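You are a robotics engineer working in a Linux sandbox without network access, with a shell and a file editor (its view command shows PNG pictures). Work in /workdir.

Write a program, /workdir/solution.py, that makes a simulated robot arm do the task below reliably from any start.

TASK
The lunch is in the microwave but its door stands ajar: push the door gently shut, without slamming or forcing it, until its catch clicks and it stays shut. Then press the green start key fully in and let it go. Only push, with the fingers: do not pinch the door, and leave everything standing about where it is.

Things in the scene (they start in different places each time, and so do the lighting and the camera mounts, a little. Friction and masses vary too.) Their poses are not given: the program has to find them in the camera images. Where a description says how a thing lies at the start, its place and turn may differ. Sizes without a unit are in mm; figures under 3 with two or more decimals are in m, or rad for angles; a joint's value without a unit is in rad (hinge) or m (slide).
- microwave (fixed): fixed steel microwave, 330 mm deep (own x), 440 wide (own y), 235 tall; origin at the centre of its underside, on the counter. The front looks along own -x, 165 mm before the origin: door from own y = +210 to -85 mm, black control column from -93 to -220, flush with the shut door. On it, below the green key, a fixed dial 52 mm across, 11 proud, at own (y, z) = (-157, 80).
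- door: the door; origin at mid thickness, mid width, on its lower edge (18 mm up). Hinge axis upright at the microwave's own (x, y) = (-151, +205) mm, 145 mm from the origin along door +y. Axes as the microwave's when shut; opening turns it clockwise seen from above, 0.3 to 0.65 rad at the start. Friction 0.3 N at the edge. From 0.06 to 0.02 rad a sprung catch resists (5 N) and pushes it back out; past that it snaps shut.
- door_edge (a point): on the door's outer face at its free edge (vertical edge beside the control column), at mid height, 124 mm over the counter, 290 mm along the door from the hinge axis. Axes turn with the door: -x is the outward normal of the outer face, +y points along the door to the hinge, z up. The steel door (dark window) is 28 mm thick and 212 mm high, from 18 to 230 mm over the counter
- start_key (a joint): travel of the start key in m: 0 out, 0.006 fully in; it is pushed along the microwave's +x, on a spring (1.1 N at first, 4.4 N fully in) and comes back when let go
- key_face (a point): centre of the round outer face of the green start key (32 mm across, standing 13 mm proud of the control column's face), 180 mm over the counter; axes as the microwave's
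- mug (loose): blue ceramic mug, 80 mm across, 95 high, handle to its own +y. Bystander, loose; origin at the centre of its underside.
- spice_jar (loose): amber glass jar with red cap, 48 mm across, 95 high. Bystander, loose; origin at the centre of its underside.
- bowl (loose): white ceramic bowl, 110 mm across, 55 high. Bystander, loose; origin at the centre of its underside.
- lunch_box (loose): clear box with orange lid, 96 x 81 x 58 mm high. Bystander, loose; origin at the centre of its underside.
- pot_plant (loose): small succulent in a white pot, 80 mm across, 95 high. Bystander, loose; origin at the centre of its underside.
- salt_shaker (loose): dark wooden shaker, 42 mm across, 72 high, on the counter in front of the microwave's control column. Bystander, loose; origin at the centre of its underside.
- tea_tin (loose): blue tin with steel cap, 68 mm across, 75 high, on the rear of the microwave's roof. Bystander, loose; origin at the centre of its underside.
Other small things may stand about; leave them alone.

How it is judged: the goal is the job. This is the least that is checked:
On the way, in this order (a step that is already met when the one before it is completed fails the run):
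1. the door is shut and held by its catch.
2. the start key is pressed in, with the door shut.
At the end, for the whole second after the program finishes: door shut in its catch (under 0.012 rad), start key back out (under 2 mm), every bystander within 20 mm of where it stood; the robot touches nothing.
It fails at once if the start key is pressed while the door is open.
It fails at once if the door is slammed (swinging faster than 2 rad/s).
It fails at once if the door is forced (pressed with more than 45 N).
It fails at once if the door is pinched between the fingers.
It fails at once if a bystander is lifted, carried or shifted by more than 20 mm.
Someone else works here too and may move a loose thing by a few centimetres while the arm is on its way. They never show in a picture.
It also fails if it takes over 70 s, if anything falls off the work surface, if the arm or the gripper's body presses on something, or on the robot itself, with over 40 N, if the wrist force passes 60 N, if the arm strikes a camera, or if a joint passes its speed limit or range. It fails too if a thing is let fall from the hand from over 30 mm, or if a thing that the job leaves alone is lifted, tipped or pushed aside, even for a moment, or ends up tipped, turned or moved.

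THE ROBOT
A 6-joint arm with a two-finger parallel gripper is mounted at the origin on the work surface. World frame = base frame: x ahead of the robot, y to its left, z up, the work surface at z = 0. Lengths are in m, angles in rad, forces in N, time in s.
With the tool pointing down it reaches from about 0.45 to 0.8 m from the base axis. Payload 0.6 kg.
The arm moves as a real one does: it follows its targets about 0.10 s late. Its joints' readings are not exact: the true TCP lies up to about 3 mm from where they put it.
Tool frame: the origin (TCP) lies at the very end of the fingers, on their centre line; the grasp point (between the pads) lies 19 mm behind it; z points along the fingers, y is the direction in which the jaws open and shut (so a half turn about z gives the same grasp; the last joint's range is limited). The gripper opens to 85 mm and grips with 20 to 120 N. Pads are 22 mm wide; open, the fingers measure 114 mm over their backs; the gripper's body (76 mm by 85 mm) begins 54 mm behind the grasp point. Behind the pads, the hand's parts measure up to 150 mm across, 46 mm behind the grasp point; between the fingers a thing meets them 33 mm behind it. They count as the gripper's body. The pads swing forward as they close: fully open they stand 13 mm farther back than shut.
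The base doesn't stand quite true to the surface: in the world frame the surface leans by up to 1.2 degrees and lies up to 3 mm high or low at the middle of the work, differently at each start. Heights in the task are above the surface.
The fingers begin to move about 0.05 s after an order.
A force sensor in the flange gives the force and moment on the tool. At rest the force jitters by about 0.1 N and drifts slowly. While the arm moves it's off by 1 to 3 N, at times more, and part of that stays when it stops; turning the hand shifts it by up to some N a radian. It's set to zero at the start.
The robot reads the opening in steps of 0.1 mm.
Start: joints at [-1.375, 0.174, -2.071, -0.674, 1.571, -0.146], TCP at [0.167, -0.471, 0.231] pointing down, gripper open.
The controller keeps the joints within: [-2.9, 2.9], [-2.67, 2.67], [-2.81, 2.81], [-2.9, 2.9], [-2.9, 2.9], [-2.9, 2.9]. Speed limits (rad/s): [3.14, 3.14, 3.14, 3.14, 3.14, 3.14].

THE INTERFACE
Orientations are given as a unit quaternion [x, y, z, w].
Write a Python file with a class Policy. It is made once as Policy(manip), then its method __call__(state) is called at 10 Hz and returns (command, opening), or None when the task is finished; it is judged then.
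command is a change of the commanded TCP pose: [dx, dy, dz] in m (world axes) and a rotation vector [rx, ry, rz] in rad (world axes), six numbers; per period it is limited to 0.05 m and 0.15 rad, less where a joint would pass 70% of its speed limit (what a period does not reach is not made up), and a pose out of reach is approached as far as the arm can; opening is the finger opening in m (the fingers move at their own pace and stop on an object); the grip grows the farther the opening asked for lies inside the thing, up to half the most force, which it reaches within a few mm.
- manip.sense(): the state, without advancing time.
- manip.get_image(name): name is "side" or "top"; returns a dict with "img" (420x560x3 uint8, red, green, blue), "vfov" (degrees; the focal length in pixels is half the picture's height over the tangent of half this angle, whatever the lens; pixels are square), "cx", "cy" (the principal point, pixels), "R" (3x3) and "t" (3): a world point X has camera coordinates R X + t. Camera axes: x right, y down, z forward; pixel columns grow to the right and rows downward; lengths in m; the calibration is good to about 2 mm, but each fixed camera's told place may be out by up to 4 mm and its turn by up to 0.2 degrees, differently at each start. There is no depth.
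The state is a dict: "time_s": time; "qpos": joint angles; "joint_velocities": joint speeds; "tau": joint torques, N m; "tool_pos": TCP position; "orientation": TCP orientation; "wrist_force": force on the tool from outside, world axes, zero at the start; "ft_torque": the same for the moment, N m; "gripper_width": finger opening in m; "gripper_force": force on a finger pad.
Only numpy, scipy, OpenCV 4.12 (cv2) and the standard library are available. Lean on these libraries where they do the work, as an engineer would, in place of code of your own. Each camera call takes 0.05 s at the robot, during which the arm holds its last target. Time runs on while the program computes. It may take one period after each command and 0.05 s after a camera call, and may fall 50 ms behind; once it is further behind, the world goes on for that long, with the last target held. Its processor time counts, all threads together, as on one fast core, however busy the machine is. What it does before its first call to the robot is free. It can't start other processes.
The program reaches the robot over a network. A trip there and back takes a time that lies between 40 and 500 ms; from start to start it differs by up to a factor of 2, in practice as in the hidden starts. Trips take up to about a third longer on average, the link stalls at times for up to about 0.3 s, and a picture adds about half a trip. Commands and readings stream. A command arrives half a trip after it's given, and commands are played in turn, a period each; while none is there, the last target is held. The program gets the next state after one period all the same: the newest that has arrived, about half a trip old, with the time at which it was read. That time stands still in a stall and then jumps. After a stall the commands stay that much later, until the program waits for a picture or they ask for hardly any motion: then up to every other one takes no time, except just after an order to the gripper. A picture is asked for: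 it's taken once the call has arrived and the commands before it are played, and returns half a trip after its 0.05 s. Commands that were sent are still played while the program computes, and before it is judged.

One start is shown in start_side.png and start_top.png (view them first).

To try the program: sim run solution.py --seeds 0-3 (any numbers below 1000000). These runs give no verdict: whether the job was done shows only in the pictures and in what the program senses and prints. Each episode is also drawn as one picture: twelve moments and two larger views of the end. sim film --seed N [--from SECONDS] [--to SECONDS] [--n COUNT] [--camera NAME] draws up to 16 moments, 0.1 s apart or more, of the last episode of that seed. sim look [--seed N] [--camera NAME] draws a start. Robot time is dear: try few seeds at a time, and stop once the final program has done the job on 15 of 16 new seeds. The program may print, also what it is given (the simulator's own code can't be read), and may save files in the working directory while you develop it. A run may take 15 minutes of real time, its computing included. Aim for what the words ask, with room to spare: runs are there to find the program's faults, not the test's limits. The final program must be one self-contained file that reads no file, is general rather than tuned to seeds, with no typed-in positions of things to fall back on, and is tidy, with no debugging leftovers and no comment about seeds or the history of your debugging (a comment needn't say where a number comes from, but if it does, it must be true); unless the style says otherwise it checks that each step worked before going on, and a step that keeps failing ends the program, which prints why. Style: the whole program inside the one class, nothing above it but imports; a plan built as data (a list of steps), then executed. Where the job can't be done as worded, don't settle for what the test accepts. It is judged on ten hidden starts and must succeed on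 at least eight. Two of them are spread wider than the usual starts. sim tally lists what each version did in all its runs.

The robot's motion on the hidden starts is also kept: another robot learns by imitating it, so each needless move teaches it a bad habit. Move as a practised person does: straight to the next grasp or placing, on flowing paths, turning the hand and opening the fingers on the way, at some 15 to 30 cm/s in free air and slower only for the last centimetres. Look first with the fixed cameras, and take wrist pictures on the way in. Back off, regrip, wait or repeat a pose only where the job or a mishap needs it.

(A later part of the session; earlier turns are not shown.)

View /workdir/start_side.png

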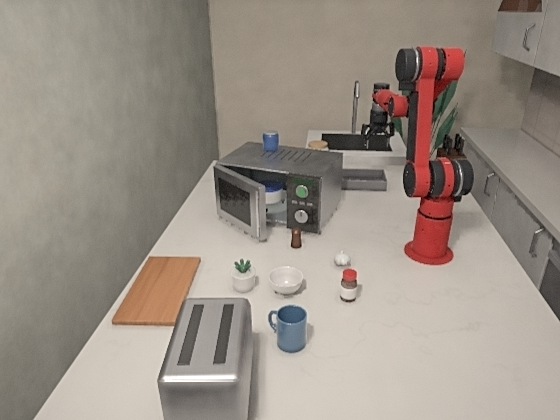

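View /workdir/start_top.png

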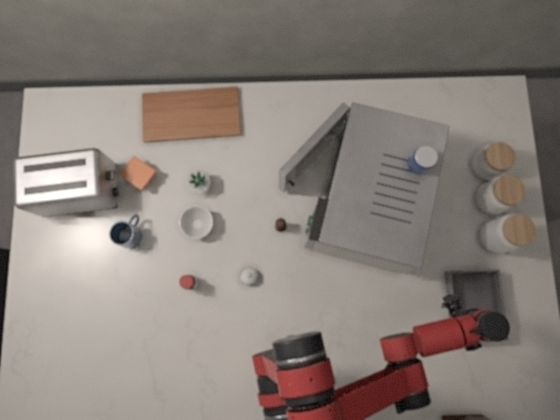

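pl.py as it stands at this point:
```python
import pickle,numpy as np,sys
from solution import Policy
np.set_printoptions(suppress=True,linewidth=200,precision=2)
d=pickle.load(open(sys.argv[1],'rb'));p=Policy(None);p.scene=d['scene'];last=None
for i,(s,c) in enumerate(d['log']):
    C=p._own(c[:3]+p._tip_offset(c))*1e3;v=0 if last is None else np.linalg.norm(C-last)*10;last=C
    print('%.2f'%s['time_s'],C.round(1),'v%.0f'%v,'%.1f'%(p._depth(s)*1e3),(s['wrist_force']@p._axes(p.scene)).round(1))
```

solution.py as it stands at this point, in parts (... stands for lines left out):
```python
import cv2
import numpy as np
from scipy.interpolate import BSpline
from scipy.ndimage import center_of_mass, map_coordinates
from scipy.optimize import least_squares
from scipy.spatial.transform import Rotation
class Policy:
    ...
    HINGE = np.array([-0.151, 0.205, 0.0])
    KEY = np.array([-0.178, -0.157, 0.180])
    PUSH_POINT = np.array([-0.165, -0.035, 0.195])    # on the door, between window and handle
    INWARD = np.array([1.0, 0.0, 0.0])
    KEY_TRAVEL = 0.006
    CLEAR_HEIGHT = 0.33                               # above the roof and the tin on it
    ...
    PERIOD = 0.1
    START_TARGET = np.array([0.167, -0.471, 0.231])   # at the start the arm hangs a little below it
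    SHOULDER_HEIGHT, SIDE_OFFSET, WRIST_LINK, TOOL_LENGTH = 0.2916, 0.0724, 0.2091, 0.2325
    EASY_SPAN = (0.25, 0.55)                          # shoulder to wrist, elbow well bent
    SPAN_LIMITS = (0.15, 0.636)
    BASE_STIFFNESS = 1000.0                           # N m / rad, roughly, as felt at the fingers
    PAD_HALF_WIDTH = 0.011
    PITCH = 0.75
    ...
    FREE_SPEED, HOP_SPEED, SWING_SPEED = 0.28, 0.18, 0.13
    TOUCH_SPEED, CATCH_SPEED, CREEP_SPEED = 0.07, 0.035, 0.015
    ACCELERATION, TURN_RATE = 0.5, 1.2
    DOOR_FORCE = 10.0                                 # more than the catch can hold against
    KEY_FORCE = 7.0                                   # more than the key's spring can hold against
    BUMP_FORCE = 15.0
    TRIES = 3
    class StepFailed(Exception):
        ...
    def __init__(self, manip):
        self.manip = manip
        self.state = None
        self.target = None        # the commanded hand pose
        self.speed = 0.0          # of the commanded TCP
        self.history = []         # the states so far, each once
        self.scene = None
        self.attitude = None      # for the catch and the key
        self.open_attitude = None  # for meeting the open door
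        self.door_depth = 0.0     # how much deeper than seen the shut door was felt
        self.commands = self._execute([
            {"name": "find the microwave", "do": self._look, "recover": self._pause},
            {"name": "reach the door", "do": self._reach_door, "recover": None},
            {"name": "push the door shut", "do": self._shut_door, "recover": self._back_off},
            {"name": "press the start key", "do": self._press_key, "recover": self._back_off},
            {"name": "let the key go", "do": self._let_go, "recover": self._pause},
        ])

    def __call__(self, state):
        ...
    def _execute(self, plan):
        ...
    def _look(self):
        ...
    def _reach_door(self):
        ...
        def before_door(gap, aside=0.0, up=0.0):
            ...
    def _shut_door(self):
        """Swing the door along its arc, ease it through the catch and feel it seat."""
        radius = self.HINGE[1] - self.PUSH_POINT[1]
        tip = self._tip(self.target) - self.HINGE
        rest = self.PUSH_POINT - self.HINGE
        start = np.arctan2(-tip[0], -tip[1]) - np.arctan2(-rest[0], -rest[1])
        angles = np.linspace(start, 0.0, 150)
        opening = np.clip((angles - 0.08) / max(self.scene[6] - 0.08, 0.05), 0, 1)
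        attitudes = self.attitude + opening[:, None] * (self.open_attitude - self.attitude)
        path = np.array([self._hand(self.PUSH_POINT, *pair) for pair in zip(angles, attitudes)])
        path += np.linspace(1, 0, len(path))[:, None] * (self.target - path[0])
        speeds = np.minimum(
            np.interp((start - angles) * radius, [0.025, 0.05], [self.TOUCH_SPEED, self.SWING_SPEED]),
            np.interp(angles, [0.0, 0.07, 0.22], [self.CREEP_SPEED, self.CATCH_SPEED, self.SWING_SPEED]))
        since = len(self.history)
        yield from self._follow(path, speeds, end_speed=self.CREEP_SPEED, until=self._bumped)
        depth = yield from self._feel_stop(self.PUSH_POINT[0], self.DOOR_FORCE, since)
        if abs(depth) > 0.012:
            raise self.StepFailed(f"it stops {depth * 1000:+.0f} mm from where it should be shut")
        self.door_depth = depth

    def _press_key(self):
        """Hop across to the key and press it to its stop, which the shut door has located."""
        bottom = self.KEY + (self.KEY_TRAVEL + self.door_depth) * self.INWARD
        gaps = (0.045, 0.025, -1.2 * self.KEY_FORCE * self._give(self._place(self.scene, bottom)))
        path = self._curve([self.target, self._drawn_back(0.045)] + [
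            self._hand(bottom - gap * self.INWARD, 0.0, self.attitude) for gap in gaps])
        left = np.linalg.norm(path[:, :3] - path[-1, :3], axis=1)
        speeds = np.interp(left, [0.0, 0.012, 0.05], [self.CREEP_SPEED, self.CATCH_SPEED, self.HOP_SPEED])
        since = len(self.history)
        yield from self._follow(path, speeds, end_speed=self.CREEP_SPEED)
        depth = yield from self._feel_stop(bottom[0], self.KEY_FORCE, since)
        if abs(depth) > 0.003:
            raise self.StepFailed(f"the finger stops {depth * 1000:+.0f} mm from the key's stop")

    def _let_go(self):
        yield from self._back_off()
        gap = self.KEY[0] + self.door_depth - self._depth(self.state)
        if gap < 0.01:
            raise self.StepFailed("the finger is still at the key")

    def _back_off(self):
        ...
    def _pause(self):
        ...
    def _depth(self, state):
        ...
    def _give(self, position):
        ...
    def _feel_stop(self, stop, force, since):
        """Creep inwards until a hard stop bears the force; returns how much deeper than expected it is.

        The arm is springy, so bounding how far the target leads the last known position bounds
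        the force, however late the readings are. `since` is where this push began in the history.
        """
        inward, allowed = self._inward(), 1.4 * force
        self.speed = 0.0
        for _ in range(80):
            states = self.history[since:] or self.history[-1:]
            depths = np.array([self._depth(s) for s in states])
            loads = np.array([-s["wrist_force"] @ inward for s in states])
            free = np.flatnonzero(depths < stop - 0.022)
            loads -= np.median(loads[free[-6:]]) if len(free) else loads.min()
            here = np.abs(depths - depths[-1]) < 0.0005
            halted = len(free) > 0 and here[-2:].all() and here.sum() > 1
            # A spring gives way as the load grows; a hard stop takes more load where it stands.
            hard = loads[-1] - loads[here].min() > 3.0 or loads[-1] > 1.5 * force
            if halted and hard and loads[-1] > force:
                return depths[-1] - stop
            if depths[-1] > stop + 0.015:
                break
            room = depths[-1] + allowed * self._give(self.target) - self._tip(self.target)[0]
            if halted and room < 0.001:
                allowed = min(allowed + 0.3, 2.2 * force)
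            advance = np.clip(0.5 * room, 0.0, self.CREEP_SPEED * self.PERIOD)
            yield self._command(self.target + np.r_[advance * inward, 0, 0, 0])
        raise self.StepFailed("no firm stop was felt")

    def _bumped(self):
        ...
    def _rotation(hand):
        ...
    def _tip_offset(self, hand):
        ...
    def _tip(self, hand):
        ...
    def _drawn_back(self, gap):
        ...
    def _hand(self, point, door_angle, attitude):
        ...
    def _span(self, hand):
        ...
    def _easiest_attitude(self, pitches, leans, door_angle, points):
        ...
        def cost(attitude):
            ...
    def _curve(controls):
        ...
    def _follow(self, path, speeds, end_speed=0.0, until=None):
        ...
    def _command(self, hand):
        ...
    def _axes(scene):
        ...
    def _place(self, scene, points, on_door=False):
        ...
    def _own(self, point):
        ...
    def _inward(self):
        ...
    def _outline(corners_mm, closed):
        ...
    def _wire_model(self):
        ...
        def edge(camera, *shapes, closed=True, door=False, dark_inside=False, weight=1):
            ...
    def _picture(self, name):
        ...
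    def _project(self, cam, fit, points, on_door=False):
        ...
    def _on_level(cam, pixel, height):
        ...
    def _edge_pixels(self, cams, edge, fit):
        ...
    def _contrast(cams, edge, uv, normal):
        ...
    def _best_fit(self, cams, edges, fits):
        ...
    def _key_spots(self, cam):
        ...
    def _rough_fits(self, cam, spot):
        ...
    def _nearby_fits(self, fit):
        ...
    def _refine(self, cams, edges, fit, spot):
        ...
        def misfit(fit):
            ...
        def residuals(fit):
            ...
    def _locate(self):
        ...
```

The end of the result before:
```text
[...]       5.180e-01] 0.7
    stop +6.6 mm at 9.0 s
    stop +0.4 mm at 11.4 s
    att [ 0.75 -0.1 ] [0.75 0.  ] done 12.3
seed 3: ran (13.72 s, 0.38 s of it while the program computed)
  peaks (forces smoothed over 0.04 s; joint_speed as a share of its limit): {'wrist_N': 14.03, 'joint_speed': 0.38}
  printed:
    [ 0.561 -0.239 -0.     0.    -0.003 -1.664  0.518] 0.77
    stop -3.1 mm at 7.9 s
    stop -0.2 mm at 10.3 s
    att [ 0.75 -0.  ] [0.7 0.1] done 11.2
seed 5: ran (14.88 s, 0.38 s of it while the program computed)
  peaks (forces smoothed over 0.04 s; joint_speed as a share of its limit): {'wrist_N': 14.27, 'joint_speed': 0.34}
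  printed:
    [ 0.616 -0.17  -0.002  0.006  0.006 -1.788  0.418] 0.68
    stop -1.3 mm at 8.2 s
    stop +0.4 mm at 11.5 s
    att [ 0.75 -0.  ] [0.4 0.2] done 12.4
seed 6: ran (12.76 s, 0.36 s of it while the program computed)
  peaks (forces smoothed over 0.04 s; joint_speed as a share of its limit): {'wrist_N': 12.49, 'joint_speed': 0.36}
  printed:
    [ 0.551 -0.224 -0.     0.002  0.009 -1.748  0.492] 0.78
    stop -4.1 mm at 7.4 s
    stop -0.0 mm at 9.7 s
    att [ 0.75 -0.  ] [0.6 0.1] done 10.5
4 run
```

```bash
cd /workdir; python3 pl.py data/r_0.6024.pkl | tail -n +58; echo; python3 pl.py data/r_0.61*.pkl | tail -n +55; sim film --seed 5 --from 3.5 --to 13 --n 12 --camera top; sim film --seed 5 --from 3.5 --to 13 --n 12 --camera side
```

```text
6.98 [-166.5  -34.9  195. ] v17 -180.0 [-8.4 -3.1 -3.7]
7.08 [-165.  -35.  195.] v15 -176.8 [-8.5 -3.2 -3. ]
7.17 [-165.  -35.  195.] v0 -174.2 [-9.  -3.5 -3.8]
7.27 [-165.  -35.  195.] v0 -172.2 [-10.7  -4.5  -2.4]
7.35 [-165.  -35.  195.] v0 -170.8 [-12.8  -6.4  -1.3]
7.49 [-164.3  -35.   195. ] v7 -168.2 [-12.   -6.   -1.3]
7.59 [-162.9  -35.   195. ] v14 -166.1 [-11.9  -5.3  -2.1]
7.67 [-161.7  -35.   195. ] v12 -165.0 [-9.3 -4.1 -3.2]
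7.72 [-160.9  -35.   195. ] v8 -164.7 [-9.  -3.4 -3.5]
7.87 [-160.5  -35.   195. ] v5 -164.6 [-8.7 -3.3 -3.3]
7.99 [-160.  -35.  195.] v4 -164.3 [-9.3 -3.5 -2.6]
8.07 [-159.3  -35.   195. ] v7 -163.3 [-9.2 -3.7 -3.3]
8.18 [-158.1  -35.   195. ] v12 -161.6 [-8.3 -3.  -2.8]
8.29 [-156.9  -35.   195. ] v11 -160.6 [-8.4 -3.5 -2.9]
8.36 [-156.2  -35.   195. ] v7 -160.2 [-7.8 -3.  -3.3]
8.47 [-155.6  -35.   195. ] v6 -159.8 [-8.1 -3.  -3.5]
8.57 [-155.1  -35.   195. ] v6 -159.3 [-8.  -3.2 -3.4]
8.68 [-154.4  -35.   195. ] v6 -158.5 [-11.1  -4.9  -1.4]
8.78 [-154.  -35.  195.] v4 -158.5 [-15.5  -8.1   1. ]
8.89 [-153.8  -35.   195. ] v3 -158.4 [-17.9 -10.1   2.7]
8.98 [-156.3  -35.1  195. ] v25 -158.4 [-19.8 -11.6   3.5]
9.07 [-163.7  -35.9  194.9] v74 -158.4 [-21.3 -12.5   4.6]
9.18 [-175.4  -39.9  194.4] v123 -158.3 [-23.6 -14.    6.1]
9.28 [-186.6  -48.6  193.3] v143 -158.3 [-24.9 -15.2   6.7]
9.36 [-195.6  -62.2  191.7] v164 -158.3 [-25.6 -15.7   7. ]
9.49 [-201.3  -79.1  189.6] v179 -158.4 [-19.   -9.4   4.3]
9.59 [-204.   -96.7  187.4] v180 -160.4 [-6.7 -3.5 -3.1]
9.69 [-204.4 -114.5  185.2] v180 -171.0 [-7.8 -1.2 -2.6]
9.79 [-202.9 -132.   183.1] v177 -182.9 [-6.7 -2.2 -1.5]
9.89 [-199.3 -145.3  181.4] v139 -192.9 [-7.3 -1.9 -3. ]
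9.98 [-193.3 -152.7  180.5] v95 -199.2 [-8.9 -2.3 -3.9]
10.07 [-185.4 -155.8  180.1] v85 -202.6 [-8.1 -1.6 -3.3]
10.19 [-179.4 -156.6  180. ] v60 -204.2 [-9.2 -2.7 -1.8]
10.29 [-175.3 -156.9  180. ] v41 -203.8 [-6.9 -1.4 -2.6]
10.38 [-172.2 -157.   180. ] v32 -201.2 [-7.6 -2.9 -3. ]
10.43 [-169.5 -157.   180. ] v27 -199.1 [-8.5 -3.4 -2.2]
10.53 [-167.2 -157.   180. ] v23 -193.5 [-7.6 -3.7 -3.8]
10.68 [-165.3 -157.   180. ] v19 -182.9 [-7.6 -3.8 -3.2]
10.79 [-163.7 -157.   180. ] v16 -176.9 [-8.6 -3.3 -3. ]
10.88 [-163.7 -157.   180. ] v0 -173.5 [-7.9 -2.9 -3.3]
10.98 [-163.7 -157.   180. ] v0 -170.6 [-9.5 -3.6 -1.9]
11.07 [-163.7 -157.   180. ] v0 -168.5 [-10.8  -4.5  -0.6]
11.17 [-163.7 -157.   180. ] v0 -166.6 [-11.4  -4.3  -0.2]
11.24 [-163.4 -157.   180. ] v2 -165.2 [-13.   -4.9   0.4]
11.36 [-165.9 -157.   180. ] v25 -165.0 [-19.6  -8.1   4.8]
11.47 [-173.4 -157.   180. ] v75 -165.0 [-19.6  -7.9   4.4]
11.54 [-185.9 -157.   180. ] v125 -165.0 [-19.7  -8.5   4.5]
11.64 [-198.4 -157.   180. ] v125 -165.0 [-19.5  -8.    4.4]
11.79 [-205.9 -157.   180. ] v75 -165.0 [-19.5  -8.4   4.3]
11.88 [-208.4 -157.   180. ] v25 -165.3 [-12.1  -2.6   0.7]
11.98 [-208.4 -157.   180. ] v0 -170.2 [-7.7 -1.3 -2.3]
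12.07 [-208.4 -157.   180. ] v0 -178.1 [-7.6 -2.7 -4.4]
12.18 [-208.4 -157.   180. ] v0 -191.4 [-8.2 -3.7 -3. ]
12.28 [-208.4 -157.   180. ] v0 -201.7 [-7.8 -3.  -3.7]

6.72 [-177.7  -34.1  195. ] v31 -203.9 [1.  0.5 1.6]
6.83 [-174.9  -34.3  195. ] v28 -195.6 [ 0.8  1.2 -0.9]
6.92 [-172.4  -34.5  195. ] v25 -189.7 [ 0.2  1.2 -0.8]
7.00 [-170.3  -34.7  195. ] v22 -186.4 [-0.3  1.9 -0.2]
7.12 [-168.3  -34.8  195. ] v20 -181.4 [0.7 1.2 0.4]
7.22 [-166.6  -34.9  195. ] v17 -179.2 [-3.3  4.5 -2.1]
7.33 [-165.  -35.  195.] v16 -177.0 [-4.9  5.1 -2.1]
7.42 [-165.  -35.  195.] v0 -174.0 [-2.6  4.  -1.3]
7.53 [-164.9  -35.   195. ] v1 -170.2 [1.  0.9 0.9]
7.62 [-163.6  -35.   195. ] v13 -167.7 [ 0.8  1.3 -0.1]
7.72 [-162.3  -35.   195. ] v13 -166.5 [-1.9  1.2  1.6]
7.82 [-161.7  -35.   195. ] v7 -166.4 [-3.7  3.3 -0.8]
7.92 [-161.4  -35.   195. ] v3 -166.4 [-4.7  3.5 -0.1]
8.03 [-161.1  -35.   195. ] v2 -166.4 [-5.7  3.8  0.2]
8.12 [-160.9  -35.   195. ] v2 -166.4 [-7.7  4.1 -0.5]
8.22 [-163.3  -35.   195. ] v23 -166.3 [-10.2   4.4  -1.3]
8.29 [-170.   -35.7  194.9] v67 -166.3 [-11.9   5.   -1.5]
8.43 [-180.8  -38.9  194.5] v113 -166.3 [-12.5   5.9  -2.1]
8.48 [-192.1  -46.4  193.6] v136 -166.3 [-12.6   5.3  -1.5]
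8.62 [-201.3  -58.1  192.2] v150 -166.3 [-13.4   5.9  -1.7]
8.72 [-207.8  -73.7  190.2] v170 -166.3 [-9.5  8.6 -4.4]
8.82 [-211.2  -90.4  188.2] v171 -166.9 [1.4 1.1 0.8]
8.92 [-212.4 -107.3  186.1] v171 -175.5 [0.6 2.1 0.6]
9.02 [-211.8 -124.3  184. ] v171 -188.0 [0.2 1.5 1. ]
9.12 [-209.3 -139.4  182.2] v154 -198.5 [-0.4  1.   1.7]
9.22 [-204.7 -149.3  180.9] v109 -206.6 [-0.2  1.8 -0.7]
9.28 [-197.8 -154.4  180.3] v86 -209.3 [0.8 0.6 0.3]
9.43 [-190.8 -156.3  180.1] v73 -212.4 [-0.3  0.4 -0.3]
9.53 [-185.7 -156.7  180. ] v51 -212.1 [ 0.8  1.2 -0.4]
9.60 [-182.1 -156.9  180. ] v36 -210.7 [1.7 1.4 1.7]
9.72 [-179.2 -157.   180. ] v29 -206.7 [-0.2  2.3  0.5]
9.80 [-176.7 -157.   180. ] v25 -202.5 [1.  1.4 0.4]
9.92 [-174.6 -157.   180. ] v21 -194.4 [-0.3  0.8  0.4]
10.02 [-172.7 -157.   180. ] v18 -188.1 [0.6 1.1 1. ]
10.12 [-171.2 -157.   180. ] v16 -183.6 [0.1 1.6 0.5]
10.20 [-171.2 -157.   180. ] v0 -180.7 [0.2 1.3 0.1]
10.29 [-171.2 -157.   180. ] v0 -178.5 [-0.8  0.8  0.1]
10.43 [-171.2 -157.   180. ] v0 -175.8 [-3.1  1.8 -0.1]
10.53 [-171.2 -157.   180. ] v0 -174.0 [-3.6  1.7 -0. ]
10.61 [-170.9 -157.   180. ] v3 -173.1 [-6.3  1.9 -0.6]
10.72 [-170.7 -157.   180. ] v2 -173.0 [-7.6  2.9 -1. ]
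10.82 [-170.6 -157.   180. ] v1 -173.0 [-7.7  2.4 -0.7]
10.90 [-170.5 -157.   180. ] v1 -173.0 [-7.6  2.4 -0.9]
11.03 [-170.4 -157.   180. ] v1 -173.0 [-7.9  2.6 -0.8]
11.12 [-170.3 -157.   180. ] v1 -173.0 [-8.   3.1 -0.4]
11.22 [-170.2 -157.   180. ] v1 -173.0 [-8.6  3.1 -1.1]
11.32 [-170.1 -157.   180. ] v1 -173.0 [-9.   3.2 -0.9]
11.43 [-170. -157.  180.] v1 -173.0 [-9.2  3.1 -0.8]
11.47 [-171.9 -157.   180. ] v19 -173.0 [-9.4  2.6 -1.1]
11.62 [-177.6 -157.   180. ] v57 -172.9 [-9.8  3.3 -0.8]
11.72 [-187. -157.  180.] v94 -172.9 [-10.    3.1  -1.2]
11.82 [-199.3 -157.   180. ] v123 -172.9 [-9.8  3.2 -1.4]
11.92 [-208.8 -157.   180. ] v94 -172.9 [-9.8  3.1 -1.3]
12.03 [-214.4 -157.   180. ] v57 -173.0 [-7.3  5.  -3.6]
12.12 [-216.3 -157.   180. ] v19 -175.3 [-2.3  4.1 -1.3]
12.22 [-216.3 -157.   180. ] v0 -181.8 [1.1 2.1 1.5]
12.32 [-216.3 -157.   180. ] v0 -194.3 [ 0.  -0.2  1.2]
12.40 [-216.3 -157.   180. ] v0 -202.5 [1.  1.9 1.6]
picture: /workdir/pics/part_0_5.png
picture: /workdir/pics/part_1_5.png
```

View /workdir/pics/part_0_5.png

View /workdir/pics/part_1_5.png

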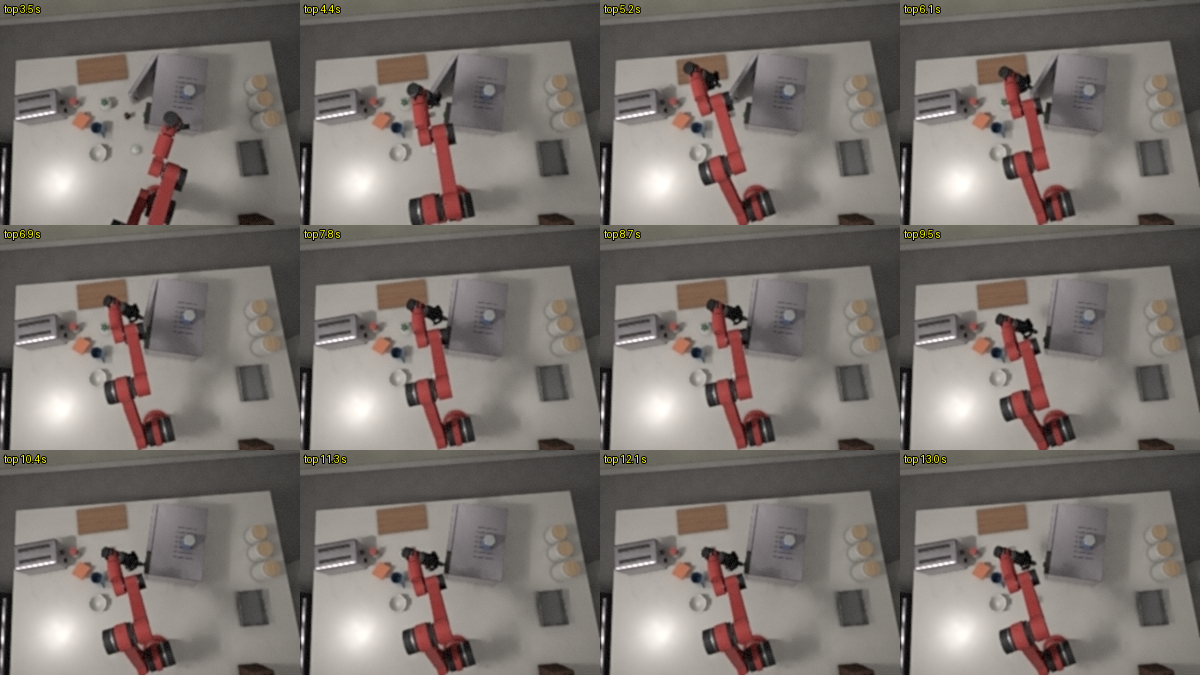

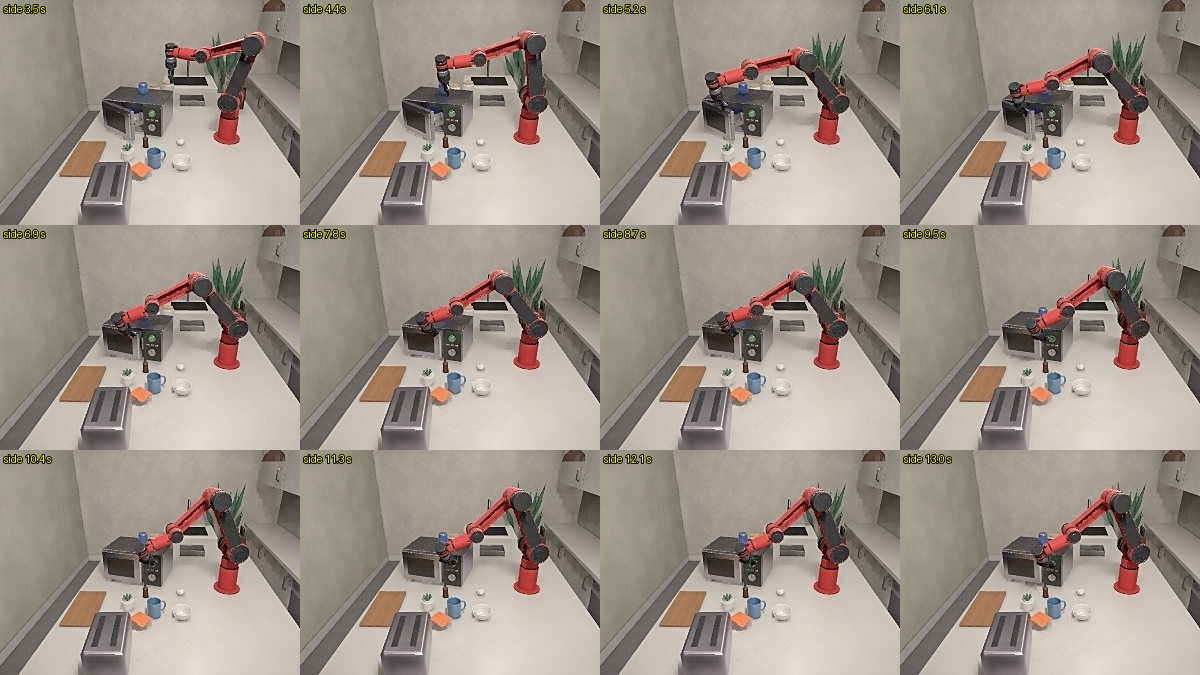

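```bash
cd /workdir; python3 - <<'E'
s=open('solution.py').read()
s=s.replace('''            here = np.abs(depths - depths[-1]) < 0.0005
            halted = len(free) > 0 and here[-2:].all() and here.sum() > 1
''','''            apart = np.abs(depths - depths[-1])
            halted = len(apart) > 1 and apart[-2] < 0.0005
''').replace("loads[here].min() > 3.0","loads[apart < 0.0015].min() > 3.0").replace("if halted and hard and","if len(free) and halted and hard and")
s=s.replace("stop + 0.015","stop + 0.02").replace("abs(depth) > 0.012","abs(depth) > 0.015")
s=s.replace('''        self.door_depth = depth
''','''        self.door_depth = depth
        print(f"The door is seated in its catch, {depth * 1000:+.1f} mm from where it was expected.")
''').replace('''from the key's stop")
''','''from the key's stop")
        print(f"The key is fully in, {depth * 1000:+.1f} mm from where the door put its stop.")
''').replace('''is still at the key")
''','''is still at the key")
        print("The key is let go and the hand is clear.")
''')
s=s.replace('''        self.target = None        # the commanded hand pose
        self.speed = 0.0          # of the commanded TCP
        self.history = []         # the states so far, each once
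        self.scene = None
        self.attitude = None      # for the catch and the key
        self.open_attitude = None  # for meeting the open door
        self.door_depth = 0.0     # how''','''        self.target = None         # the commanded hand pose
        self.speed = 0.0           # of the commanded TCP
        self.history = []          # the states so far, each once
        self.scene = None
        self.attitude = None       # for the catch and the key
        self.open_attitude = None  # for meeting the open door
        self.door_depth = 0.0      # how''')
open('solution.py','w').write(s)
E
cat > mock.py <<'E'
import numpy as np
from solution import Policy
def run(name,delay,door=0.,key=0.,jam=None):
    print('--',name);sc=np.array([.6,-.24,0,0,0,-1.7,.5]);p=Policy(None);p._locate=lambda:(sc,1);p.scene=sc
    T=[np.r_[p.START_TARGET,0,0,-1.229]]*delay;pk=0
    for i in range(700):
        h=T[-delay].copy();t=p._tip(h);F=0
        if .15<t[2]<.22 and -.2<t[1]<.1 and t[0]<-.1:
            stop=(jam or -.165+door) if t[1]>-.09 else -.172+door+key
            if t[0]>stop: F=(t[0]-stop)*3000;h[:3]-=p._inward()*(t[0]-stop)
        pk=max(pk,F)
        o=p({'time_s':i*.1,'tool_pos':h[:3],'orientation':p._rotation(h).as_quat(),'wrist_force':-F*p._inward()})
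        if o is None:break
        assert np.isfinite(o[0]).all() and np.linalg.norm(o[0][:3])<.05 and np.linalg.norm(o[0][3:])<.15
        T.append(p.target)
    print('t',i/10,'peak',round(pk,1))
run('plain',4);run('slow link, near',10,door=-.007);run('slow link, deep',10,door=.011);run('fast',1,door=-.009)
run('key missed',5,key=.007);run('door jammed',5,jam=-.19);run('no stop',5,door=.05)
E
python3 mock.py; sed -n 1,290p solution.py
```

```text
-- plain
The door is seated in its catch, +0.0 mm from where it was expected.
The key is fully in, +0.0 mm from where the door put its stop.
The key is let go and the hand is clear.
t 10.5 peak 14.3
-- slow link, near
The door is seated in its catch, -7.0 mm from where it was expected.
The key is fully in, +0.0 mm from where the door put its stop.
The key is let go and the hand is clear.
t 12.4 peak 21.0
-- slow link, deep
The door is seated in its catch, +11.0 mm from where it was expected.
The key is fully in, -0.0 mm from where the door put its stop.
The key is let go and the hand is clear.
t 15.8 peak 20.3
-- fast
The door is seated in its catch, -9.0 mm from where it was expected.
The key is fully in, +0.0 mm from where the door put its stop.
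The key is let go and the hand is clear.
t 9.0 peak 16.9
-- key missed
The door is seated in its catch, +0.0 mm from where it was expected.
Could not press the start key: the finger stops +7 mm from the key's stop.
Could not press the start key: the finger stops +7 mm from the key's stop.
Could not press the start key: the finger stops +7 mm from the key's stop.
Giving up.
t 21.8 peak 14.8
-- door jammed
Could not push the door shut: it stops -25 mm from where it should be shut.
Could not push the door shut: no firm stop was felt.
Could not push the door shut: no firm stop was felt.
Giving up.
t 24.0 peak 52.1
-- no stop
Could not push the door shut: no firm stop was felt.
Could not push the door shut: no firm stop was felt.
Could not push the door shut: no firm stop was felt.
Giving up.
t 20.8 peak 0
import cv2
import numpy as np
from scipy.interpolate import BSpline
from scipy.ndimage import center_of_mass, map_coordinates
from scipy.optimize import least_squares
from scipy.spatial.transform import Rotation


class Policy:
    """Push the microwave's door shut with the closed fingers, then press its start key.

    A scene pose is (x, y, z, lean about x, lean about y, yaw, door angle).
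    A fit is a scene pose followed by a pixel shift for each camera's calibration error.
    A hand pose is (TCP x, y, z, tilt about x, tilt about y, spin about the vertical).
    An attitude is (pitch towards the face to be pushed, lean towards the hinge).
    """

    # The microwave, in its own frame with the door shut.
    HINGE = np.array([-0.151, 0.205, 0.0])
    KEY = np.array([-0.178, -0.157, 0.180])
    PUSH_POINT = np.array([-0.165, -0.035, 0.195])    # on the door, between window and handle
    INWARD = np.array([1.0, 0.0, 0.0])
    KEY_TRAVEL = 0.006
    CLEAR_HEIGHT = 0.33                               # above the roof and the tin on it

    # The arm.
    PERIOD = 0.1
    START_TARGET = np.array([0.167, -0.471, 0.231])   # at the start the arm hangs a little below it
    SHOULDER_HEIGHT, SIDE_OFFSET, WRIST_LINK, TOOL_LENGTH = 0.2916, 0.0724, 0.2091, 0.2325
    EASY_SPAN = (0.25, 0.55)                          # shoulder to wrist, elbow well bent
    SPAN_LIMITS = (0.15, 0.636)
    BASE_STIFFNESS = 1000.0                           # N m / rad, roughly, as felt at the fingers
    PAD_HALF_WIDTH = 0.011
    PITCH = 0.75

    # Pace and touch.
    FREE_SPEED, HOP_SPEED, SWING_SPEED = 0.28, 0.18, 0.13
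    TOUCH_SPEED, CATCH_SPEED, CREEP_SPEED = 0.07, 0.035, 0.015
    ACCELERATION, TURN_RATE = 0.5, 1.2
    DOOR_FORCE = 10.0                                 # more than the catch can hold against
    KEY_FORCE = 7.0                                   # more than the key's spring can hold against
    BUMP_FORCE = 15.0
    TRIES = 3

    class StepFailed(Exception):
        pass

    def __init__(self, manip):
        self.manip = manip
        self.state = None
        self.target = None         # the commanded hand pose
        self.speed = 0.0           # of the commanded TCP
        self.history = []          # the states so far, each once
        self.scene = None
        self.attitude = None       # for the catch and the key
        self.open_attitude = None  # for meeting the open door
        self.door_depth = 0.0      # how much deeper than seen the shut door was felt
        self.commands = self._execute([
            {"name": "find the microwave", "do": self._look, "recover": self._pause},
            {"name": "reach the door", "do": self._reach_door, "recover": None},
            {"name": "push the door shut", "do": self._shut_door, "recover": self._back_off},
            {"name": "press the start key", "do": self._press_key, "recover": self._back_off},
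            {"name": "let the key go", "do": self._let_go, "recover": self._pause},
        ])

    def __call__(self, state):
        self.state = state
        if not self.history or state["time_s"] > self.history[-1]["time_s"]:
            self.history.append(state)
        return next(self.commands, None)

    def _execute(self, plan):
        """Run the steps in turn; each checks its own result and raises StepFailed."""
        x_axis = Rotation.from_quat(self.state["orientation"]).apply([1, 0, 0])
        self.target = np.r_[self.START_TARGET, 0, 0, np.arctan2(x_axis[1], x_axis[0])]
        for step in plan:
            for _ in range(self.TRIES if step["recover"] else 1):
                try:
                    yield from step["do"]() or ()
                    break
                except self.StepFailed as reason:
                    print(f"Could not {step['name']}: {reason}.")
                    if step["recover"]:
                        yield from step["recover"]()
            else:
                print("Giving up.")
                return

    # ----------------------------------------------------------------- steps

    def _look(self):
        self.scene, support = self._locate()
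        if support < 0.5:
            raise self.StepFailed(f"only {support:.0%} of its edges match the pictures")
        self.attitude = self._easiest_attitude(
            [self.PITCH], np.arange(-0.5, 0.61, 0.05), 0.0, [self.PUSH_POINT, self.KEY])
        self.open_attitude = self._easiest_attitude(
            np.arange(self.PITCH, 0.19, -0.05), np.arange(-0.3, 1.01, 0.1),
            self.scene[6], [self.PUSH_POINT - 0.04 * self.INWARD])

    def _reach_door(self):
        """Arc over the microwave's near corner and come down in front of the open door."""
        def before_door(gap, aside=0.0, up=0.0):
            return self._hand(self.PUSH_POINT + [-gap, -aside, up], self.scene[6], self.open_attitude)

        over = before_door(0.0, aside=0.12, up=self.CLEAR_HEIGHT - self.PUSH_POINT[2])
        lifted = self.target + 0.1 * (over - self.target)
        lifted[2] = self.CLEAR_HEIGHT + 0.02
        path = self._curve([self.target, lifted, over, before_door(0.055, aside=0.03, up=0.075),
                            before_door(0.045), before_door(0.015)])
        if not (yield from self._follow(path, self.FREE_SPEED, self.TOUCH_SPEED, until=self._bumped)):
            raise self.StepFailed("the hand bumped into something")

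    def _shut_door(self):
        """Swing the door along its arc, ease it through the catch and feel it seat."""
        radius = self.HINGE[1] - self.PUSH_POINT[1]
        tip = self._tip(self.target) - self.HINGE
        rest = self.PUSH_POINT - self.HINGE
        start = np.arctan2(-tip[0], -tip[1]) - np.arctan2(-rest[0], -rest[1])
        angles = np.linspace(start, 0.0, 150)
        opening = np.clip((angles - 0.08) / max(self.scene[6] - 0.08, 0.05), 0, 1)
        attitudes = self.attitude + opening[:, None] * (self.open_attitude - self.attitude)
        path = np.array([self._hand(self.PUSH_POINT, *pair) for pair in zip(angles, attitudes)])
        path += np.linspace(1, 0, len(path))[:, None] * (self.target - path[0])
        speeds = np.minimum(
            np.interp((start - angles) * radius, [0.025, 0.05], [self.TOUCH_SPEED, self.SWING_SPEED]),
            np.interp(angles, [0.0, 0.07, 0.22], [self.CREEP_SPEED, self.CATCH_SPEED, self.SWING_SPEED]))
        since = len(self.history)
        yield from self._follow(path, speeds, end_speed=self.CREEP_SPEED, until=self._bumped)
        depth = yield from self._feel_stop(self.PUSH_POINT[0], self.DOOR_FORCE, since)
        if abs(depth) > 0.015:
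            raise self.StepFailed(f"it stops {depth * 1000:+.0f} mm from where it should be shut")
        self.door_depth = depth
        print(f"The door is seated in its catch, {depth * 1000:+.1f} mm from where it was expected.")

    def _press_key(self):
        """Hop across to the key and press it to its stop, which the shut door has located."""
        bottom = self.KEY + (self.KEY_TRAVEL + self.door_depth) * self.INWARD
        gaps = (0.045, 0.025, -1.2 * self.KEY_FORCE * self._give(self._place(self.scene, bottom)))
        path = self._curve([self.target, self._drawn_back(0.045)] + [
            self._hand(bottom - gap * self.INWARD, 0.0, self.attitude) for gap in gaps])
        left = np.linalg.norm(path[:, :3] - path[-1, :3], axis=1)
        speeds = np.interp(left, [0.0, 0.012, 0.05], [self.CREEP_SPEED, self.CATCH_SPEED, self.HOP_SPEED])
        since = len(self.history)
        yield from self._follow(path, speeds, end_speed=self.CREEP_SPEED)
        depth = yield from self._feel_stop(bottom[0], self.KEY_FORCE, since)
        if abs(depth) > 0.003:
            raise self.StepFailed(f"the finger stops {depth * 1000:+.0f} mm from the key's stop")
        print(f"The key is fully in, {depth * 1000:+.1f} mm from where the door put its stop.")

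    def _let_go(self):
        yield from self._back_off()
        gap = self.KEY[0] + self.door_depth - self._depth(self.state)
        if gap < 0.01:
            raise self.StepFailed("the finger is still at the key")
        print("The key is let go and the hand is clear.")

    def _back_off(self):
        """Draw the hand straight back, clear of the microwave's front."""
        self.speed = 0.0
        yield from self._follow(np.linspace(self.target, self._drawn_back(0.05), 50), self.HOP_SPEED)
        for _ in range(20):
            if np.linalg.norm(self.state["tool_pos"] - self.target[:3]) < 0.015:
                break
            yield self._command(self.target)

    def _pause(self):
        for _ in range(3):
            yield self._command(self.target)

    # ----------------------------------------------------------------- touch

    def _depth(self, state):
        """How far along the microwave's own x the fingertips' leading edge is."""
        edge = Rotation.from_quat(state["orientation"]).apply([-self.PAD_HALF_WIDTH, 0, 0])
        return self._own(state["tool_pos"] + edge)[0]

    def _give(self, position):
        """How far the arm yields to a sideways push, per newton; it yields mostly about its base."""
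        return np.sum(position[:2] ** 2) / self.BASE_STIFFNESS

    def _feel_stop(self, stop, force, since):
        """Creep inwards until a hard stop bears the force; returns how much deeper than expected it is.

        The arm is springy, so bounding how far the target leads the last known position bounds
        the force, however late the readings are. `since` is where this push began in the history.
        """
        inward, allowed = self._inward(), 1.4 * force
        self.speed = 0.0
        for _ in range(80):
            states = self.history[since:] or self.history[-1:]
            depths = np.array([self._depth(s) for s in states])
            loads = np.array([-s["wrist_force"] @ inward for s in states])
            free = np.flatnonzero(depths < stop - 0.022)
            loads -= np.median(loads[free[-6:]]) if len(free) else loads.min()
            apart = np.abs(depths - depths[-1])
            halted = len(apart) > 1 and apart[-2] < 0.0005
            # A spring gives way as the load grows; a hard stop takes more load where it stands.
            hard = loads[-1] - loads[apart < 0.0015].min() > 3.0 or loads[-1] > 1.5 * force
            if len(free) and halted and hard and loads[-1] > force:
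                return depths[-1] - stop
            if depths[-1] > stop + 0.02:
                break
            room = depths[-1] + allowed * self._give(self.target) - self._tip(self.target)[0]
            if halted and room < 0.001:
                allowed = min(allowed + 0.3, 2.2 * force)
            advance = np.clip(0.5 * room, 0.0, self.CREEP_SPEED * self.PERIOD)
            yield self._command(self.target + np.r_[advance * inward, 0, 0, 0])
        raise self.StepFailed("no firm stop was felt")

    def _bumped(self):
        forces = [s["wrist_force"] for s in self.history[-10:]]
        return np.linalg.norm(forces[-1] - np.median(forces, axis=0)) > self.BUMP_FORCE

    # ---------------------------------------------------------------- motion

    @staticmethod
    def _rotation(hand):
        return (Rotation.from_rotvec(hand[..., 3:] * [1, 1, 0])
                * Rotation.from_rotvec(hand[..., 3:] * [0, 0, 1]) * Rotation.from_euler("x", np.pi))

    def _tip_offset(self, hand):
        """From the TCP to the edge of the fingertips that leads when the hand is pitched."""
        return self._rotation(hand).apply([-self.PAD_HALF_WIDTH, 0, 0])

    def _tip(self, hand):
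        """Where that edge is in the microwave's frame."""
        return self._own(hand[:3] + self._tip_offset(hand))

    def _drawn_back(self, gap):
        """The present target moved back to a gap before the microwave's front, by 1 cm at least."""
        distance = max(0.01, self._tip(self.target)[0] - (self.PUSH_POINT[0] + self.door_depth - gap))
        return self.target - np.r_[distance * self._inward(), 0, 0, 0]

    def _hand(self, point, door_angle, attitude):
        """The hand pose with the fingertips' edge on a point of the door and along its face."""
        pitch, lean = attitude
        heading = self.scene[5] - door_angle
        tilt = Rotation.from_euler("z", heading).apply([lean, -pitch, 0])
        spin = heading % (2 * np.pi) - np.pi - pitch * lean / 2
        hand = np.r_[self._place(np.append(self.scene[:6], door_angle), point, True), tilt[:2], spin]
        hand[:3] -= self._tip_offset(hand)
        return hand

    def _span(self, hand):
        """The distance from shoulder to wrist that a hand pose needs."""
        axis = self._rotation(hand).apply([0, 0, 1])
        x, y, z = (hand[..., :3] - self.TOOL_LENGTH * axis).T
        turn = np.arctan2(y, x) - np.arcsin(self.SIDE_OFFSET / np.hypot(x, y))
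        link = np.arctan2(-axis[..., 2], axis[..., 0] * np.cos(turn) + axis[..., 1] * np.sin(turn))
        return np.hypot(x * np.cos(turn) + y * np.sin(turn) - self.WRIST_LINK * np.sin(link),
                        z - self.SHOULDER_HEIGHT - self.WRIST_LINK * np.cos(link))

    def _easiest_attitude(self, pitches, leans, door_angle, points):
        """The attitude nearest the plain pitch that keeps the elbow well bent at the points."""
        def cost(attitude):
            spans = self._span(np.array([self._hand(p, door_angle, attitude) for p in points]))
            strain = np.abs(spans - np.clip(spans, *self.EASY_SPAN)).max()
            steep = max(0.0, 0.4 - attitude[0])       # brings the knuckles close to the door
            return np.hypot(attitude[0] - self.PITCH, attitude[1]) + 5 * steep + (strain / 0.05) ** 2

        return np.array(min(((pitch, lean) for pitch in pitches for lean in leans), key=cost))

    @staticmethod
    def _curve(controls):
        """A smooth path from the first hand pose to the last, guided by those between."""
        knots = np.r_[0, 0, 0, np.linspace(0, 1, len(controls) - 2), 1, 1, 1]
        return BSpline(knots, np.array(controls), 3)(np.linspace(0, 1, 200))

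    def _follow(self, path, speeds, end_speed=0.0, until=None):
        """Run along a path, carrying on at the present speed; returns False if `until` cut it short."""
        spans = self._span(path)
        if spans.min() < self.SPAN_LIMITS[0] or spans.max() > self.SPAN_LIMITS[1]:
            raise self.StepFailed("the path is out of the arm's reach")
        lengths = np.linalg.norm(np.diff(path[:, :3], axis=0), axis=1) + 1e-9
        s = np.r_[0, np.cumsum(lengths)]
        bend = np.linalg.norm(np.gradient(np.gradient(path[:, :3], s, axis=0), s, axis=0), axis=1)
        turning = np.linalg.norm(np.gradient(path[:, 3:], s, axis=0), axis=1)
        limit = np.minimum(np.sqrt(self.ACCELERATION / (bend + 1e-6)), self.TURN_RATE / (turning + 1e-6))
        limit = np.minimum(limit, speeds)
        limit[[0, -1]] = self.speed, end_speed
        v = np.sqrt((limit ** 2 + 2 * self.ACCELERATION * np.abs(s[:, None] - s)).min(1))
        times = np.r_[0, np.cumsum(2 * lengths / (v[1:] + v[:-1]))]
        for t in np.linspace(0, times[-1], int(np.ceil(times[-1] / self.PERIOD)) + 1)[1:]:
            if until and until():
                return False
            yield self._command(np.array([np.interp(t, times, column) for column in path.T]))
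        self.speed = end_speed
        return True
```

```bash
cd /workdir; python3 - <<'E'
s=open('solution.py').read()
s=s.replace("depths < stop - 0.022","depths < min(stop, depths[-1]) - 0.022")
chk='''        spans = self._span(path)
        if spans.min() < self.SPAN_LIMITS[0] or spans.max() > self.SPAN_LIMITS[1]:
            raise self.StepFailed("the path is out of the arm's reach")
'''
s=s.replace(chk,"")
s=s.replace("    def _easiest_attitude","    def _check_reach(self, path):\n"+chk+"\n    def _easiest_attitude")
s=s.replace("        if not (yield from self._follow(path","        self._check_reach(path)\n        if not (yield from self._follow(path")
s=s.replace("        since = len(self.history)\n","        self._check_reach(path)\n        since = len(self.history)\n")
open('solution.py','w').write(s)
E
python3 mock.py | grep -E "^--|^t |Giv"; sim run solution.py --seeds 100-107 | grep -v drawn
```

```text
-- plain
t 10.5 peak 14.3
-- slow link, near
t 12.4 peak 21.0
-- slow link, deep
t 15.8 peak 20.3
-- fast
t 9.0 peak 16.9
-- key missed
Giving up.
t 21.8 peak 14.8
-- door jammed
Giving up.
t 12.6 peak 53.1
-- no stop
Giving up.
t 20.8 peak 0
seed 100: ran (11.89 s, 0.38 s of it while the program computed)
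  peaks (forces smoothed over 0.04 s; joint_speed as a share of its limit): {'wrist_N': 18.51, 'joint_speed': 0.36}
  printed:
    The door is seated in its catch, -5.3 mm from where it was expected.
    The key is fully in, +0.2 mm from where the door put its stop.
    The key is let go and the hand is clear.
seed 101: ran (13.02 s, 0.36 s of it while the program computed)
  peaks (forces smoothed over 0.04 s; joint_speed as a share of its limit): {'wrist_N': 17.45, 'joint_speed': 0.38}
  printed:
    The door is seated in its catch, -0.5 mm from where it was expected.
    The key is fully in, +0.3 mm from where the door put its stop.
    The key is let go and the hand is clear.
seed 102: ran (13.46 s, 0.36 s of it while the program computed)
  peaks (forces smoothed over 0.04 s; joint_speed as a share of its limit): {'wrist_N': 13.72, 'joint_speed': 0.33}
  printed:
    The door is seated in its catch, +3.3 mm from where it was expected.
    The key is fully in, -0.0 mm from where the door put its stop.
    The key is let go and the hand is clear.
seed 103: ran (14.37 s, 0.35 s of it while the program computed)
  peaks (forces smoothed over 0.04 s; joint_speed as a share of its limit): {'wrist_N': 17.71, 'joint_speed': 0.37}
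  printed:
    The door is seated in its catch, +8.0 mm from where it was expected.
    The key is fully in, -0.2 mm from where the door put its stop.
    The key is let go and the hand is clear.
seed 104: ran (12.15 s, 0.37 s of it while the program computed)
  peaks (forces smoothed over 0.04 s; joint_speed as a share of its limit): {'wrist_N': 13.68, 'joint_speed': 0.33}
  printed:
    The door is seated in its catch, -0.0 mm from where it was expected.
    The key is fully in, -0.4 mm from where the door put its stop.
    The key is let go and the hand is clear.
seed 105: ran (13.58 s, 0.38 s of it while the program computed)
  peaks (forces smoothed over 0.04 s; joint_speed as a share of its limit): {'wrist_N': 13.08, 'joint_speed': 0.34}
  printed:
    The door is seated in its catch, +4.8 mm from where it was expected.
    The key is fully in, -0.2 mm from where the door put its stop.
    The key is let go and the hand is clear.
seed 106: ran (12.48 s, 0.36 s of it while the program computed)
  peaks (forces smoothed over 0.04 s; joint_speed as a share of its limit): {'wrist_N': 14.1, 'joint_speed': 0.35}
  printed:
    The door is seated in its catch, -3.9 mm from where it was expected.
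    The key is fully in, +0.7 mm from where the door put its stop.
    The key is let go and the hand is clear.
seed 107: ran (11.8 s, 0.38 s of it while the program computed)
  peaks (forces smoothed over 0.04 s; joint_speed as a share of its limit): {'wrist_N': 22.47, 'joint_speed': 0.37}
  printed:
    The door is seated in its catch, -5.7 mm from where it was expected.
    The key is fully in, +0.5 mm from where the door put its stop.
    The key is let go and the hand is clear.
8 run
```

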